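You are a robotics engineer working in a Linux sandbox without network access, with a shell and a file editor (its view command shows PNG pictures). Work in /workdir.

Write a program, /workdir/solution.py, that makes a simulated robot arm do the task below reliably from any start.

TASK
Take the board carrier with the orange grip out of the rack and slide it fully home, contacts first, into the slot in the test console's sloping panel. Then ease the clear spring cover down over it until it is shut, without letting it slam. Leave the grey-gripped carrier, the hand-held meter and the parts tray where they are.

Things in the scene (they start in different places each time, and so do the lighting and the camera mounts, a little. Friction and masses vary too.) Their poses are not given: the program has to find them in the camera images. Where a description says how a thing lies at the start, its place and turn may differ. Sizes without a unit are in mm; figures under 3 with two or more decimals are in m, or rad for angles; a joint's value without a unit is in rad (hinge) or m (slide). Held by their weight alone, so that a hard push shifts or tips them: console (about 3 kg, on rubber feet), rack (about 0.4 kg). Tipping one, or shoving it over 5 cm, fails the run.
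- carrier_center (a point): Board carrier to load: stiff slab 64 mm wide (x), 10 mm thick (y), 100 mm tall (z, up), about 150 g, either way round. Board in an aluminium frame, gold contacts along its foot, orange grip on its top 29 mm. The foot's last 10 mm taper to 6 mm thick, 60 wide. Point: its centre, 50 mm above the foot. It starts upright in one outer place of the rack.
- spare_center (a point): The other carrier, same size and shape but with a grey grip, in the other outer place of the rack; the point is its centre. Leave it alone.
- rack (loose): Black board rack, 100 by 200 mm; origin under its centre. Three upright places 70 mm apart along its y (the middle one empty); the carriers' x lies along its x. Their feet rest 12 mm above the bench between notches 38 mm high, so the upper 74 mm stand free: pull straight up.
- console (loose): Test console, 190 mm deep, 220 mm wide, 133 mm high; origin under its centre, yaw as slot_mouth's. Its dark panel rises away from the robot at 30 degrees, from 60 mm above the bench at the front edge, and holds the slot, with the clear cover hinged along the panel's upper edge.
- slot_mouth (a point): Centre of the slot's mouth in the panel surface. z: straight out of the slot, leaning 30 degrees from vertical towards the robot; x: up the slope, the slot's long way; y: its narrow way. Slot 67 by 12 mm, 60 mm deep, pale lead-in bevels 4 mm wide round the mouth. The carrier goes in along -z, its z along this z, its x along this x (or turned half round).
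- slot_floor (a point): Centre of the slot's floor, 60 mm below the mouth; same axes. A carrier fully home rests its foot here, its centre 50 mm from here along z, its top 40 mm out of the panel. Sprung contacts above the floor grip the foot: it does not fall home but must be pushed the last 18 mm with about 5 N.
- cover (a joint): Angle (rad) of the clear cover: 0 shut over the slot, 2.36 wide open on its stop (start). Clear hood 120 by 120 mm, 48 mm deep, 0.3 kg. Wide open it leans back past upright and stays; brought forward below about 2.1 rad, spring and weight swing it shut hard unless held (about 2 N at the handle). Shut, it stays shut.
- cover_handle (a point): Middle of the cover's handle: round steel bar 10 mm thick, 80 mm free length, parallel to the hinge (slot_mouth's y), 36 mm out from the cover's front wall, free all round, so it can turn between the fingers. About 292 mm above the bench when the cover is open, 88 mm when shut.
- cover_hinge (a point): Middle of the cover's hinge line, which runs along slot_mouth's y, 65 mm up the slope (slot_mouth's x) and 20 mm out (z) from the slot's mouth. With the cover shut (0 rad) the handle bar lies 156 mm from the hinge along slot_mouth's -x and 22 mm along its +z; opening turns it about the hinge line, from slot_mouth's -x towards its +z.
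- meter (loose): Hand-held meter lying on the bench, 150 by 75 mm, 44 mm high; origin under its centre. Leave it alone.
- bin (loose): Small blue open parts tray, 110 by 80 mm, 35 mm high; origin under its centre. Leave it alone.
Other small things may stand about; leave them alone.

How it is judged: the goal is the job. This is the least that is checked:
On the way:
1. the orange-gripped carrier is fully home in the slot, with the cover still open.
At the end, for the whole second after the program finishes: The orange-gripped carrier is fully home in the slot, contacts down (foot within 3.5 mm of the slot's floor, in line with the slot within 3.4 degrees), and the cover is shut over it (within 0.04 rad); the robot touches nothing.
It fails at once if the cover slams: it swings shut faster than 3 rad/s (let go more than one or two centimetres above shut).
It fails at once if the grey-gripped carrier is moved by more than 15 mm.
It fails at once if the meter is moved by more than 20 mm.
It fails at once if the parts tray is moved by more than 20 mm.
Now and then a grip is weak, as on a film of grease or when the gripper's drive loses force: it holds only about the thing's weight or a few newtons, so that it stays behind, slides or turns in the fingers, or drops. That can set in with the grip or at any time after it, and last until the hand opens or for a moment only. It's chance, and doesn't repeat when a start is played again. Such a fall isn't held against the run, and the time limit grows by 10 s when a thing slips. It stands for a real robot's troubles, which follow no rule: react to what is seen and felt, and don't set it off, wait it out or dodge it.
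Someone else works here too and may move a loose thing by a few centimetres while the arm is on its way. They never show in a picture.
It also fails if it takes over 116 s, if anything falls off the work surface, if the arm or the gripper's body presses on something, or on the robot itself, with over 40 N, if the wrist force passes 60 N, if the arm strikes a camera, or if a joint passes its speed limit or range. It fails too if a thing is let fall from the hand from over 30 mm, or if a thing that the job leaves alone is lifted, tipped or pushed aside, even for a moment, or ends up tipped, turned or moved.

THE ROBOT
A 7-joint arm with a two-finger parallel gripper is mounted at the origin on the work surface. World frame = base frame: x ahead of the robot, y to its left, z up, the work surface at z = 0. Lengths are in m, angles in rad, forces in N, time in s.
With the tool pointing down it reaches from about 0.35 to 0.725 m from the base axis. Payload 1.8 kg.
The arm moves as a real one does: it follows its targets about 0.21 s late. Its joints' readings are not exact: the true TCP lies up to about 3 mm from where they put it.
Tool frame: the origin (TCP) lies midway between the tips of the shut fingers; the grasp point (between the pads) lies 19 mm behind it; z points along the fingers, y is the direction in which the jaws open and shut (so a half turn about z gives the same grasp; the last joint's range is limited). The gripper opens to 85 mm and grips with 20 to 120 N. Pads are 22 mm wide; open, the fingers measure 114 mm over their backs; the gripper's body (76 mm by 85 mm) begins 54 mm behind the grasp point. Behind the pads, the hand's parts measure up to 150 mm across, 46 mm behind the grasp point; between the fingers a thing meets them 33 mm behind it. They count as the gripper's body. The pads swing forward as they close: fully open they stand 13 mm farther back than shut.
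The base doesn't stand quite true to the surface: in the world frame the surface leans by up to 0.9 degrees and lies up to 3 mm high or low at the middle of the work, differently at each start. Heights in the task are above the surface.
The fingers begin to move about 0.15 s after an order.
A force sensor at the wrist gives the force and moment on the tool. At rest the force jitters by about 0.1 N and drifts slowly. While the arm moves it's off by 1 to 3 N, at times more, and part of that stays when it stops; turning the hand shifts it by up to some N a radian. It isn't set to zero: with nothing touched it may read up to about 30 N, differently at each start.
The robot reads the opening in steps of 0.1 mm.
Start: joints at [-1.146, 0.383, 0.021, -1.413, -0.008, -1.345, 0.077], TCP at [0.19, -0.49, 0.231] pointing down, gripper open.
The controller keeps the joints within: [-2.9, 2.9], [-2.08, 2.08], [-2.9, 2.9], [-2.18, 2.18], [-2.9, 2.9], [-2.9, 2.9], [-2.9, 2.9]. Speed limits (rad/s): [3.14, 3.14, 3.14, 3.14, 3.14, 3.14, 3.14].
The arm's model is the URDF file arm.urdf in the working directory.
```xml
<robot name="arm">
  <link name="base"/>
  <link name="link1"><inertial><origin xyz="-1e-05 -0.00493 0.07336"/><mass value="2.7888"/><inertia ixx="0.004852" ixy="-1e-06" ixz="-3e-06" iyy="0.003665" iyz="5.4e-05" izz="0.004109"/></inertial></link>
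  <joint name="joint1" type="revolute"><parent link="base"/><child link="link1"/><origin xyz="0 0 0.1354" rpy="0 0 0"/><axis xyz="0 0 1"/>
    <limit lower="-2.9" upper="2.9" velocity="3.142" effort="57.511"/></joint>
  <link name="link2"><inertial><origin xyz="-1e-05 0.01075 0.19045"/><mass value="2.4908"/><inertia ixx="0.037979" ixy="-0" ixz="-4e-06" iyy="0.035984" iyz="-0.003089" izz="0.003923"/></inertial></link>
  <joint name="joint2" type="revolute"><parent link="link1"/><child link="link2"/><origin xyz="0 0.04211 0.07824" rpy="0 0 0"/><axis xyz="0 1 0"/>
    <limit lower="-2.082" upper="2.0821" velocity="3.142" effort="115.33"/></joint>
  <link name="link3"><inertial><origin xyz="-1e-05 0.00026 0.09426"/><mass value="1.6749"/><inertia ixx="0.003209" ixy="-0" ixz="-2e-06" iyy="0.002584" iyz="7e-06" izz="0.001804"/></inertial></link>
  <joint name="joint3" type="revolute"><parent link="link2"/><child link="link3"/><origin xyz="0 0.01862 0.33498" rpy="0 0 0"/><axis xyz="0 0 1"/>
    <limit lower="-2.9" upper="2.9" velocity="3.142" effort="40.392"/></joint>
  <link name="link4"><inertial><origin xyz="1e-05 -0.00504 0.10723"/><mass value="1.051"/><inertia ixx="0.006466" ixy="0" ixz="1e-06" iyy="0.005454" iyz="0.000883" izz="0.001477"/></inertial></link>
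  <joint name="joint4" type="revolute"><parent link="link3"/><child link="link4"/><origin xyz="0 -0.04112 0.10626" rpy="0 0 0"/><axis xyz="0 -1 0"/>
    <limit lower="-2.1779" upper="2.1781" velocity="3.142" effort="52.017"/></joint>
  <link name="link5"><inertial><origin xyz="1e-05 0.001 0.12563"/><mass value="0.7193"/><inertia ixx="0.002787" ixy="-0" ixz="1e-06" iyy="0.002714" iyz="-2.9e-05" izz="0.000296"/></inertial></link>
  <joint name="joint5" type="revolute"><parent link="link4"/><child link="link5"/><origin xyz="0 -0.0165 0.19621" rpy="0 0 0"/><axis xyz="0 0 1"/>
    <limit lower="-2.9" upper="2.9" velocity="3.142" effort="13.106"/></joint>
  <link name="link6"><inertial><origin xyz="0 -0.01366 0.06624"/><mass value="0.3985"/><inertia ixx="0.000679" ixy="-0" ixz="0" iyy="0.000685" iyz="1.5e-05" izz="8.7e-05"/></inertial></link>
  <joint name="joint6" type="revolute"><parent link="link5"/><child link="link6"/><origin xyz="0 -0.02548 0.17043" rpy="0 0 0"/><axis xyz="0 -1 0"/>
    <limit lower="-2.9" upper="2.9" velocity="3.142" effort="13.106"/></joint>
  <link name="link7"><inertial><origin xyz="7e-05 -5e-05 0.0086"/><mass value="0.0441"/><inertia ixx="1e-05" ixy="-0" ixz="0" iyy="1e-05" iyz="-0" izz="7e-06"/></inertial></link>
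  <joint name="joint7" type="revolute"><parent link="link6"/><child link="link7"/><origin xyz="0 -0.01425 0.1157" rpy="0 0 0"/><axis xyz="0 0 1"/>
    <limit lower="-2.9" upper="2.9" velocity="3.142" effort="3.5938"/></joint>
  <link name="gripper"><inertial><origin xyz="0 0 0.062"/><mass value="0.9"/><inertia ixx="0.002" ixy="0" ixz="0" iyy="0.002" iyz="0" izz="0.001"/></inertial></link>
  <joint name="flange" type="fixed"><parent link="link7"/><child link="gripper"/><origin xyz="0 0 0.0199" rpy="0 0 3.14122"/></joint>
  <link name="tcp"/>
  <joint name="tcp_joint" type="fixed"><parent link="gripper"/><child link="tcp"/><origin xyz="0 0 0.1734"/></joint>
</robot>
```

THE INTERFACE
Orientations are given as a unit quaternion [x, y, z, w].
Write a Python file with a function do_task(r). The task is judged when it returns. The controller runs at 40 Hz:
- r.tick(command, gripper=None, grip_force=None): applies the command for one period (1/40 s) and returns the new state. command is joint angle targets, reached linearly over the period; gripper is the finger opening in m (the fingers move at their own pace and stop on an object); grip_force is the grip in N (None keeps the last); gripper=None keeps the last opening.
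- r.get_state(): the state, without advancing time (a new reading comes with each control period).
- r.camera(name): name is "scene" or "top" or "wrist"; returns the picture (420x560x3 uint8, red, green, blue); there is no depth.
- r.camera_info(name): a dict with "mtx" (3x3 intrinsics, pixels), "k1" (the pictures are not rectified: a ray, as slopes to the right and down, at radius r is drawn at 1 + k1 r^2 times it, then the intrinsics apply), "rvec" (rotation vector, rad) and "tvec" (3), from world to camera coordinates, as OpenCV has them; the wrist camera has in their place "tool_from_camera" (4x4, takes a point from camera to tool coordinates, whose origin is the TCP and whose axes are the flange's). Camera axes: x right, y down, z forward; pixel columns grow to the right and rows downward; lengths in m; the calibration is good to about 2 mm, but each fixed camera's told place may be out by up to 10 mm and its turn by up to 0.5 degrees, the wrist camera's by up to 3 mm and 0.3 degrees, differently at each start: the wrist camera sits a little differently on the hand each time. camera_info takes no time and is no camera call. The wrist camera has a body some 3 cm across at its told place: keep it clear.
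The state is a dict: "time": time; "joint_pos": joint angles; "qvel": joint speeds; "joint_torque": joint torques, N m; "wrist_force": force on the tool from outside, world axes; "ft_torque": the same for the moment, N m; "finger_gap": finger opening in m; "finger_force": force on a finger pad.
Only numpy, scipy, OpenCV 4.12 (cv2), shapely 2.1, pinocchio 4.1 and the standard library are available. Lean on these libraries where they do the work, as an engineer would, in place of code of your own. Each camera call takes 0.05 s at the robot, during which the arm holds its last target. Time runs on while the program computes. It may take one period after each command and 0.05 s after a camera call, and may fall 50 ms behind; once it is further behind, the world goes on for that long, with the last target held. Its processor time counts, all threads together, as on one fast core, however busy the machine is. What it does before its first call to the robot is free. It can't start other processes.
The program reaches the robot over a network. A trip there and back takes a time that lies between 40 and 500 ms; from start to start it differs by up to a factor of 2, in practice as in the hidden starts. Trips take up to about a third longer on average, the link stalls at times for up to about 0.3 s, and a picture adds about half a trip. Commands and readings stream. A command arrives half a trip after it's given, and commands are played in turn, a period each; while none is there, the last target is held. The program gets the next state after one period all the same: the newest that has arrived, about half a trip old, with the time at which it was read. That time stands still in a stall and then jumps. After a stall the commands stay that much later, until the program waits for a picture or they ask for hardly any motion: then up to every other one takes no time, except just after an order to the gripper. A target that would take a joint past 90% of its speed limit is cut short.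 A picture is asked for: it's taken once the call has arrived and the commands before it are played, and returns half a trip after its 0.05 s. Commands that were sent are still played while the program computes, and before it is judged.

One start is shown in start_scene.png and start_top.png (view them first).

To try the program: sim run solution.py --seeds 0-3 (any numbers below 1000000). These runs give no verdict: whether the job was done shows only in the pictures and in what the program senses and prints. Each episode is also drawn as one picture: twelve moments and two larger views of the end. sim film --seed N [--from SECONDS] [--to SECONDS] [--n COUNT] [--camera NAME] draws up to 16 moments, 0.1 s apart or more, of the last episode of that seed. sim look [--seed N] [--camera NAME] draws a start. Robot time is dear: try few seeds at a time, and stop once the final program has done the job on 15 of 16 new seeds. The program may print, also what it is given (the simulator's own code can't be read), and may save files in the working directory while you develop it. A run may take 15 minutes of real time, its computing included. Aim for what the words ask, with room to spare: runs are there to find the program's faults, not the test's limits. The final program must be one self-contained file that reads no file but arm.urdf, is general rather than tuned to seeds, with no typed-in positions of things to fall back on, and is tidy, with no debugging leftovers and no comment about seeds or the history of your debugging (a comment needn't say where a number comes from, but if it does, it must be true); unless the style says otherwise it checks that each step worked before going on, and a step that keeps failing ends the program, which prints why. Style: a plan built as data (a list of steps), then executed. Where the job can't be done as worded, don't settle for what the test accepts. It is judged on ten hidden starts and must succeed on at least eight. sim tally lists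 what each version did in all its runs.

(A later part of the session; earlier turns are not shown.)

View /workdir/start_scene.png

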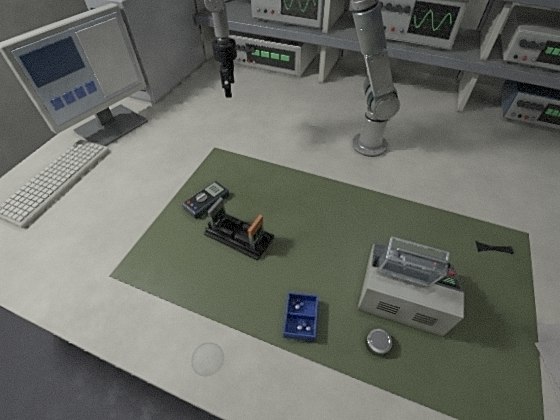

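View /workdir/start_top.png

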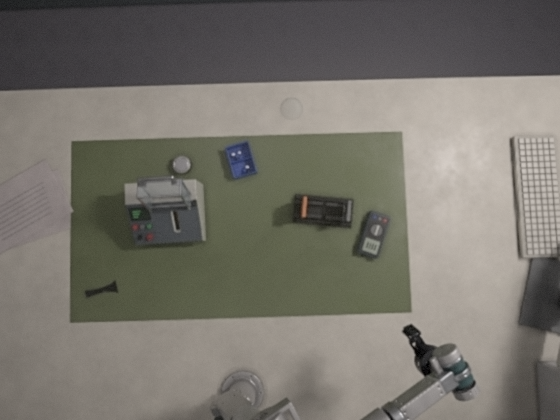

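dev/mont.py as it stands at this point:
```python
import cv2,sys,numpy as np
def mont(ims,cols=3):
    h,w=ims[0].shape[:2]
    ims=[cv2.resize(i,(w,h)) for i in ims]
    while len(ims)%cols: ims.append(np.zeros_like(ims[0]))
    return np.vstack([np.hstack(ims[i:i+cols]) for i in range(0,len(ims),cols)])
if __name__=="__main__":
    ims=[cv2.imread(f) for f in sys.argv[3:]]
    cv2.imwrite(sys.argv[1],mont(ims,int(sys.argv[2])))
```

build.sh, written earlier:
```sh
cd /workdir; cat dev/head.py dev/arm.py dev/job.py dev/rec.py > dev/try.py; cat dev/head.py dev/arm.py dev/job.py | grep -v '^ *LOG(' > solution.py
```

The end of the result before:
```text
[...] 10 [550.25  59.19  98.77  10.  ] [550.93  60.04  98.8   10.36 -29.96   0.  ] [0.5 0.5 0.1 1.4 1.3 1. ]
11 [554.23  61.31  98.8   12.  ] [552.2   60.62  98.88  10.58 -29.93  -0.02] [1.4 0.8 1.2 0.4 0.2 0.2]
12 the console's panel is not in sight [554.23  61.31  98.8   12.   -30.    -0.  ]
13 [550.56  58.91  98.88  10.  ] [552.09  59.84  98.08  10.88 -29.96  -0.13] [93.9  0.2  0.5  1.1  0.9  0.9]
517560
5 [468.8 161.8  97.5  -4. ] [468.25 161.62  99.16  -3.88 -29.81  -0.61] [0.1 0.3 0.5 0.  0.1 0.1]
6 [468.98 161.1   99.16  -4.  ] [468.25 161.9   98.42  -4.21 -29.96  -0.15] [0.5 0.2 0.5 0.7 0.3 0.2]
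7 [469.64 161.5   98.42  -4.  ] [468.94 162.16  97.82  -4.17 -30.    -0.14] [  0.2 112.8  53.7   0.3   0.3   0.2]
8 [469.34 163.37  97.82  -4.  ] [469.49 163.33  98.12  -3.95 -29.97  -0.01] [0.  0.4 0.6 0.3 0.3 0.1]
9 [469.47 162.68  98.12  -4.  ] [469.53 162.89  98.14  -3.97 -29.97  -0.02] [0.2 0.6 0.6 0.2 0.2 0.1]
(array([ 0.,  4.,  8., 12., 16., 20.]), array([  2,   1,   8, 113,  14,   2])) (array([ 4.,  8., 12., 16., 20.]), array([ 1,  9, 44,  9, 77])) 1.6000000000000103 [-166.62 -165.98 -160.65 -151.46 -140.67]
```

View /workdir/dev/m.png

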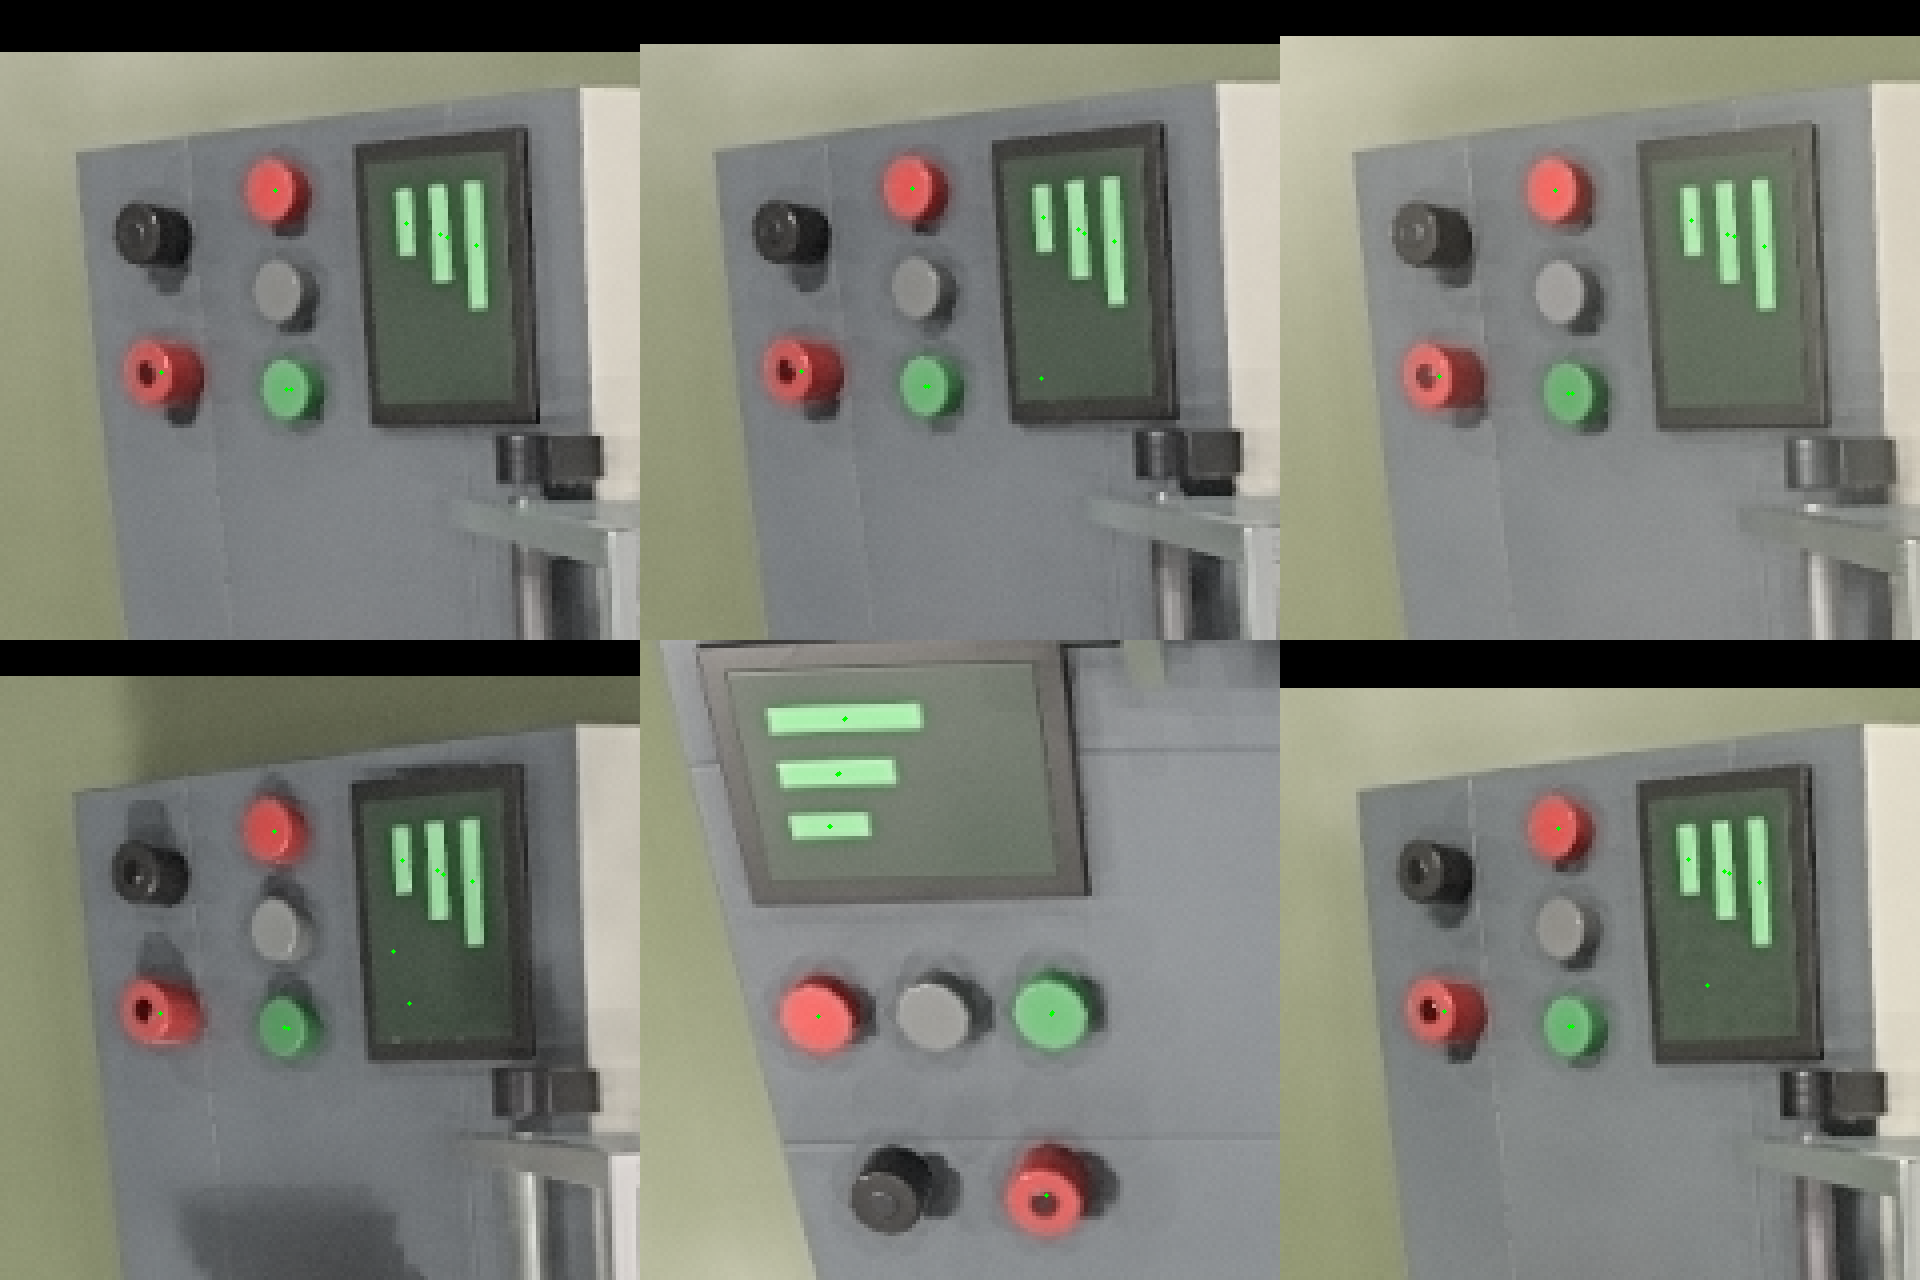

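```bash
cd /workdir; sh dev/build.sh; awk 'length>120' solution.py; sim run solution.py --seeds 400-407 | grep -v printed
```

```text
seed 400: ran (64.5 s, 0.48 s of it while the program computed)
  peaks (forces smoothed over 0.04 s; joint_speed as a share of its limit): {'wrist_N': 13.3, 'joint_speed': 0.46}
    Could not lift it out of the rack: the carrier is not in the fingers.
    Done: the carrier is home, its top 41.4 mm out of the panel, and the cover is shut.
seed 401: ran (55.35 s, 0.54 s of it while the program computed)
  peaks (forces smoothed over 0.04 s; joint_speed as a share of its limit): {'wrist_N': 13.79, 'joint_speed': 0.41}; upsets: ['console was moved 19 mm at 15.7 s']
    Done: the carrier is home, its top 41.6 mm out of the panel, and the cover is shut.
seed 402: ran (53.09 s, 0.42 s of it while the program computed)
  peaks (forces smoothed over 0.04 s; joint_speed as a share of its limit): {'wrist_N': 14.48, 'joint_speed': 0.47}; upsets: ['console was moved 20 mm at 13.1 s']
    Done: the carrier is home, its top 40.5 mm out of the panel, and the cover is shut.
seed 403: ran (54.63 s, 0.58 s of it while the program computed)
  peaks (forces smoothed over 0.04 s; joint_speed as a share of its limit): {'wrist_N': 15.59, 'joint_speed': 0.45}; upsets: ['console was moved 28 mm at 15.2 s']
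    Done: the carrier is home, its top 39.9 mm out of the panel, and the cover is shut.
seed 404: ran (66.66 s, 0.57 s of it while the program computed)
  peaks (forces smoothed over 0.04 s; joint_speed as a share of its limit): {'wrist_N': 16.09, 'joint_speed': 0.42}; upsets: ['console was moved 27 mm at 18.3 s']
    Done: the carrier is home, its top 40.9 mm out of the panel, and the cover is shut.
seed 405: ran (54.18 s, 0.29 s of it while the program computed)
  peaks (forces smoothed over 0.04 s; joint_speed as a share of its limit): {'wrist_N': 18.26, 'joint_speed': 0.41}
    Done: the carrier is home, its top 39.5 mm out of the panel, and the cover is shut.
seed 406: ran (59.65 s, 0.46 s of it while the program computed)
  peaks (forces smoothed over 0.04 s; joint_speed as a share of its limit): {'wrist_N': 17.24, 'joint_speed': 0.47}
    Done: the carrier is home, its top 38.5 mm out of the panel, and the cover is shut.
seed 407: ran (55.97 s, 0.42 s of it while the program computed)
  peaks (forces smoothed over 0.04 s; joint_speed as a share of its limit): {'wrist_N': 14.83, 'joint_speed': 0.49}
    Done: the carrier is home, its top 40.4 mm out of the panel, and the cover is shut.
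seed 400 drawn, picture: /workdir/pics/film_53_400.png
seed 401 drawn, picture: /workdir/pics/film_53_401.png
seed 402 drawn, picture: /workdir/pics/film_53_402.png
seed 403 drawn, picture: /workdir/pics/film_53_403.png
seed 404 drawn, picture: /workdir/pics/film_53_404.png
seed 405 drawn, picture: /workdir/pics/film_53_405.png
seed 406 drawn, picture: /workdir/pics/film_53_406.png
seed 407 drawn, picture: /workdir/pics/film_53_407.png
8 run
```

```bash
cd /workdir; sim run solution.py --seeds 408-415 | grep -v printed
```

```text
seed 408: ran (59.41 s, 0.4 s of it while the program computed)
  peaks (forces smoothed over 0.04 s; joint_speed as a share of its limit): {'wrist_N': 13.68, 'joint_speed': 0.49}; upsets: ['console was moved 26 mm at 15.6 s']
    Done: the carrier is home, its top 39.2 mm out of the panel, and the cover is shut.
seed 409: ran (58.54 s, 0.42 s of it while the program computed)
  peaks (forces smoothed over 0.04 s; joint_speed as a share of its limit): {'wrist_N': 17.97, 'joint_speed': 0.44}
    Done: the carrier is home, its top 40.2 mm out of the panel, and the cover is shut.
seed 410: ran (55.3 s, 0.44 s of it while the program computed)
  peaks (forces smoothed over 0.04 s; joint_speed as a share of its limit): {'wrist_N': 13.61, 'joint_speed': 0.49}
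    Done: the carrier is home, its top 40.6 mm out of the panel, and the cover is shut.
seed 411: ran (59.48 s, 0.48 s of it while the program computed)
  peaks (forces smoothed over 0.04 s; joint_speed as a share of its limit): {'wrist_N': 15.39, 'joint_speed': 0.49}; upsets: ['console was moved 29 mm at 17.4 s']
    Done: the carrier is home, its top 41.1 mm out of the panel, and the cover is shut.
seed 412: ran (59.58 s, 0.42 s of it while the program computed)
  peaks (forces smoothed over 0.04 s; joint_speed as a share of its limit): {'wrist_N': 15.7, 'joint_speed': 0.46}
    Done: the carrier is home, its top 39.5 mm out of the panel, and the cover is shut.
seed 413: ran (61.13 s, 0.57 s of it while the program computed)
  peaks (forces smoothed over 0.04 s; joint_speed as a share of its limit): {'wrist_N': 17.84, 'joint_speed': 0.43}; upsets: ['console was moved 29 mm at 17.1 s']
    Done: the carrier is home, its top 40.8 mm out of the panel, and the cover is shut.
seed 414: ran (60.43 s, 0.43 s of it while the program computed)
  peaks (forces smoothed over 0.04 s; joint_speed as a share of its limit): {'wrist_N': 13.51, 'joint_speed': 0.49}
    Done: the carrier is home, its top 41.4 mm out of the panel, and the cover is shut.
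seed 415: ran (57.15 s, 0.41 s of it while the program computed)
  peaks (forces smoothed over 0.04 s; joint_speed as a share of its limit): {'wrist_N': 17.19, 'joint_speed': 0.42}
    Done: the carrier is home, its top 40.1 mm out of the panel, and the cover is shut.
seed 408 drawn, picture: /workdir/pics/film_61_408.png
seed 409 drawn, picture: /workdir/pics/film_61_409.png
seed 410 drawn, picture: /workdir/pics/film_61_410.png
seed 411 drawn, picture: /workdir/pics/film_61_411.png
seed 412 drawn, picture: /workdir/pics/film_61_412.png
seed 413 drawn, picture: /workdir/pics/film_61_413.png
seed 414 drawn, picture: /workdir/pics/film_61_414.png
seed 415 drawn, picture: /workdir/pics/film_61_415.png
8 run
```

```bash
cd /workdir; python3 - <<'E'
import cv2,glob,sys,numpy as np;sys.path.insert(0,'dev');from mont import mont
fs=sorted(glob.glob('pics/film_53_4*')+glob.glob('pics/film_61_4*'));I=[cv2.imread(f) for f in fs]
cv2.imwrite('dev/m.png',mont([cv2.resize(i[675:,:600],(480,360)) for i in I],4))
o=[]
for i in I:
    a,b=i[:225,:300],i[450:675,900:];o.append(np.hstack([b,cv2.convertScaleAbs(cv2.absdiff(a,b),alpha=4)])[45:])
cv2.imwrite('dev/m2.png',mont(o,3))
E
sim tally; grep -n -i -E 'LOG\(|seed|pickle|open\(' solution.py; wc -l solution.py; sim film --seed 409 --from 42 --to 57 --n 16 --camera wrist
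```

View /workdir/dev/m.png

View /workdir/dev/m2.png

```text
version 1, dev/p0.py: 1 runs, on seeds 0; peak wrist force 0 N, highest fall 0 mm, largest shift of a thing to be left alone 0 mm
version 2, dev/p1.py: 1 runs, on seeds 0; peak wrist force 1 N, highest fall 0 mm, largest shift of a thing to be left alone 0 mm
version 3, dev/p2.py: 12 runs, on seeds 0-11; peak wrist force 0 N, highest fall 0 mm, largest shift of a thing to be left alone 0 mm
version 4, dev/try.py: 1 runs, on seeds 0; peak wrist force 3 N, highest fall 0 mm, largest shift of a thing to be left alone 1 mm
version 5, dev/try.py: 2 runs, on seeds 0-1; peak wrist force 16 N, highest fall 0 mm, largest shift of a thing to be left alone 2 mm
version 6, dev/try.py: 6 runs, on seeds 2-7; peak wrist force 28 N, highest fall 0 mm, largest shift of a thing to be left alone 2 mm
version 7, dev/try.py: 12 runs, on seeds 3-4,6-7,11-18; peak wrist force 20 N, highest fall 0 mm, largest shift of a thing to be left alone 4 mm
version 8, dev/injA.py: 1 runs, on seeds 14; peak wrist force 15 N, highest fall 0 mm, largest shift of a thing to be left alone 0 mm
version 9, dev/injB.py: 1 runs, on seeds 15; peak wrist force 28 N, highest fall 0 mm, largest shift of a thing to be left alone 2 mm
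version 10, solution.py: 8 runs, on seeds 100-107; peak wrist force 16 N, highest fall 0 mm, largest shift of a thing to be left alone 2 mm
version 11, solution.py as it stands: 16 runs, on seeds 400-415; peak wrist force 18 N, highest fall 0 mm, largest shift of a thing to be left alone 2 mm
943 solution.py
picture: /workdir/pics/part_1_409.png
```

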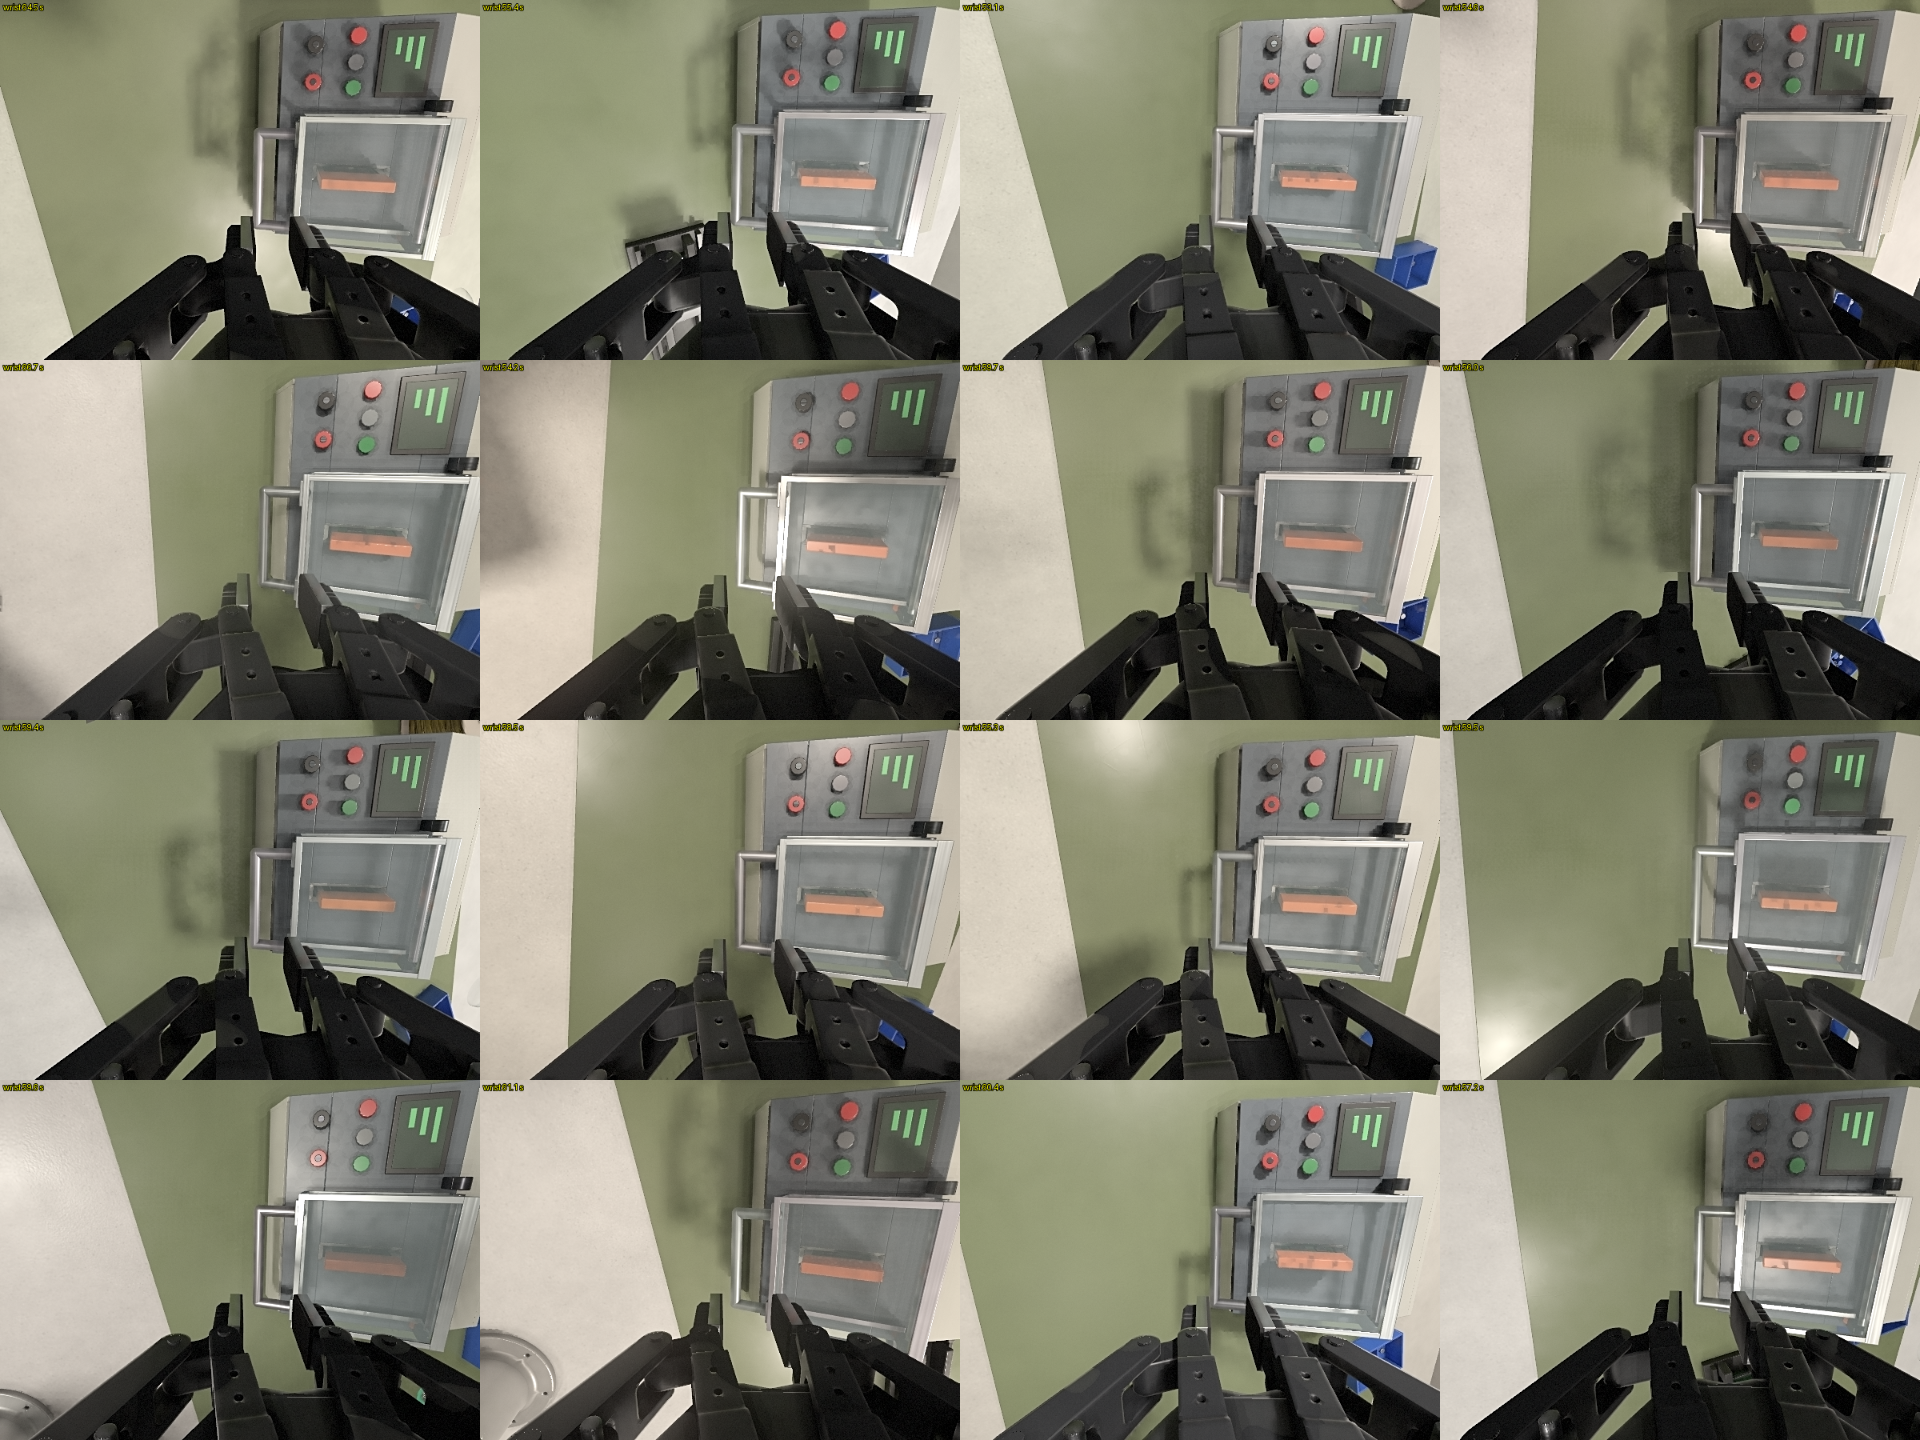

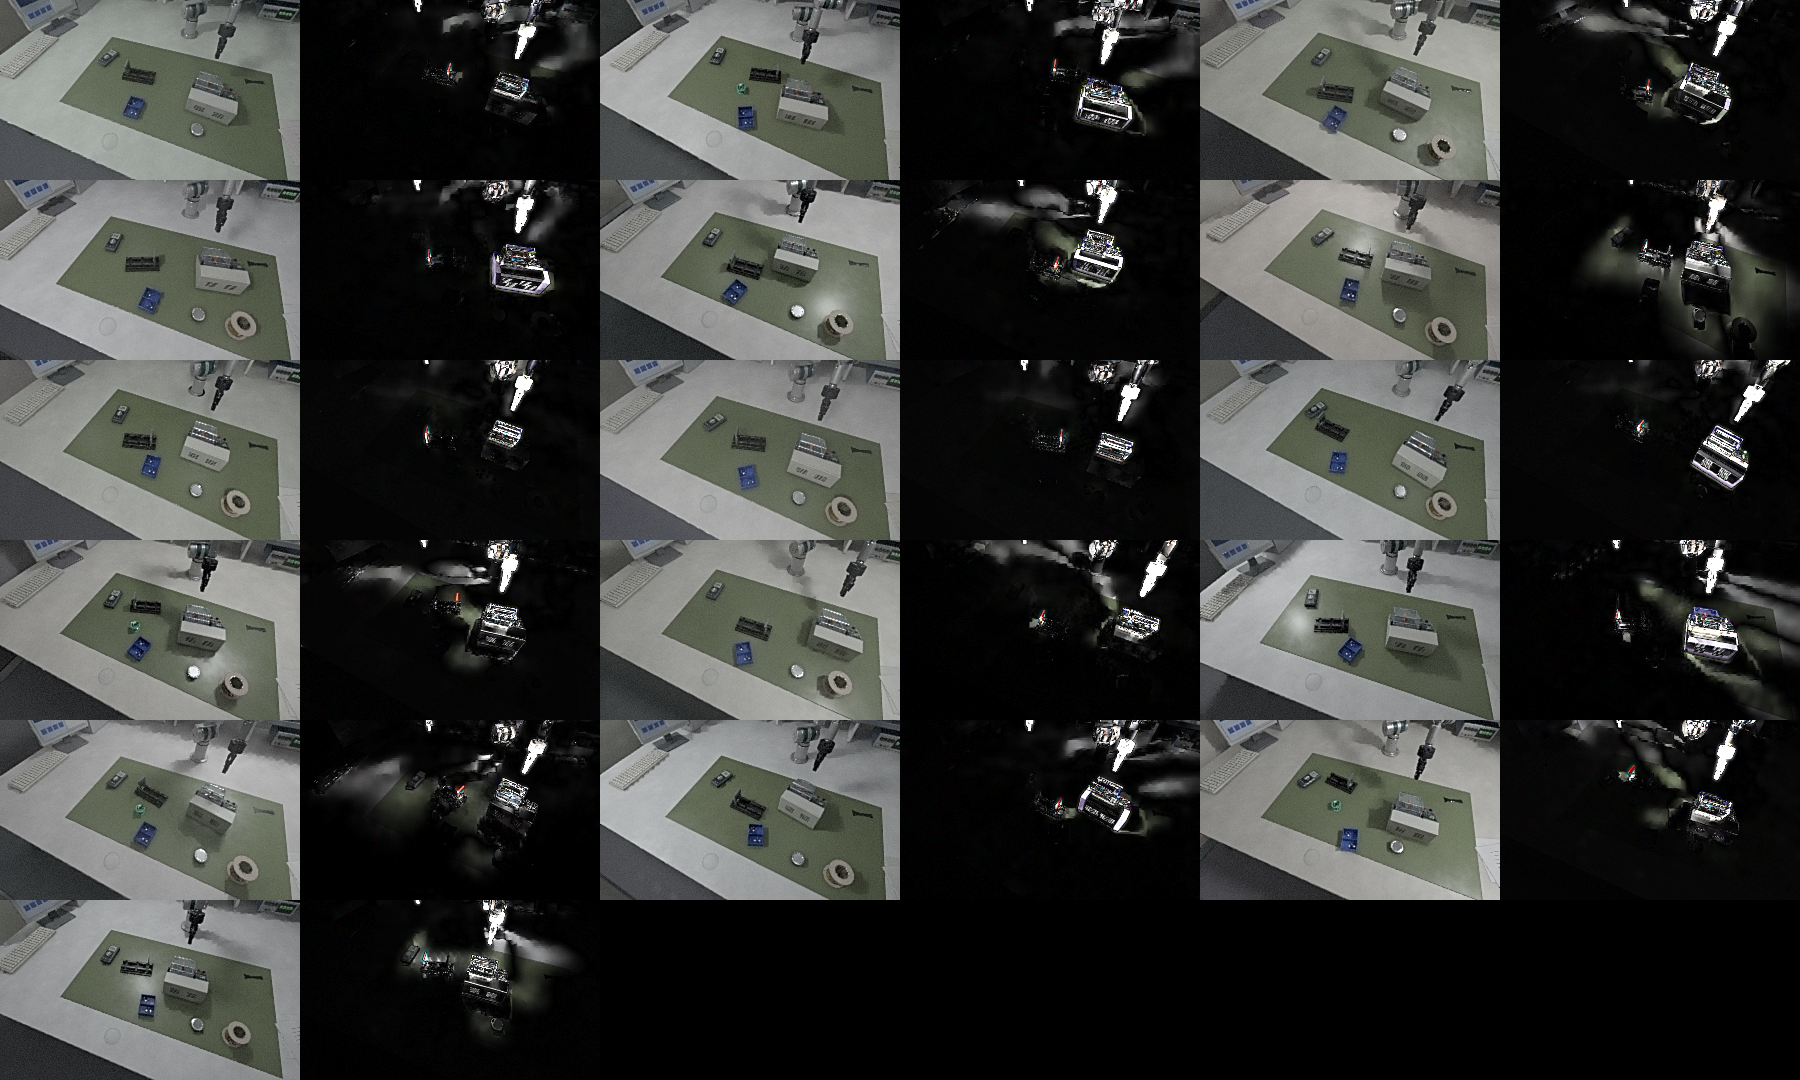

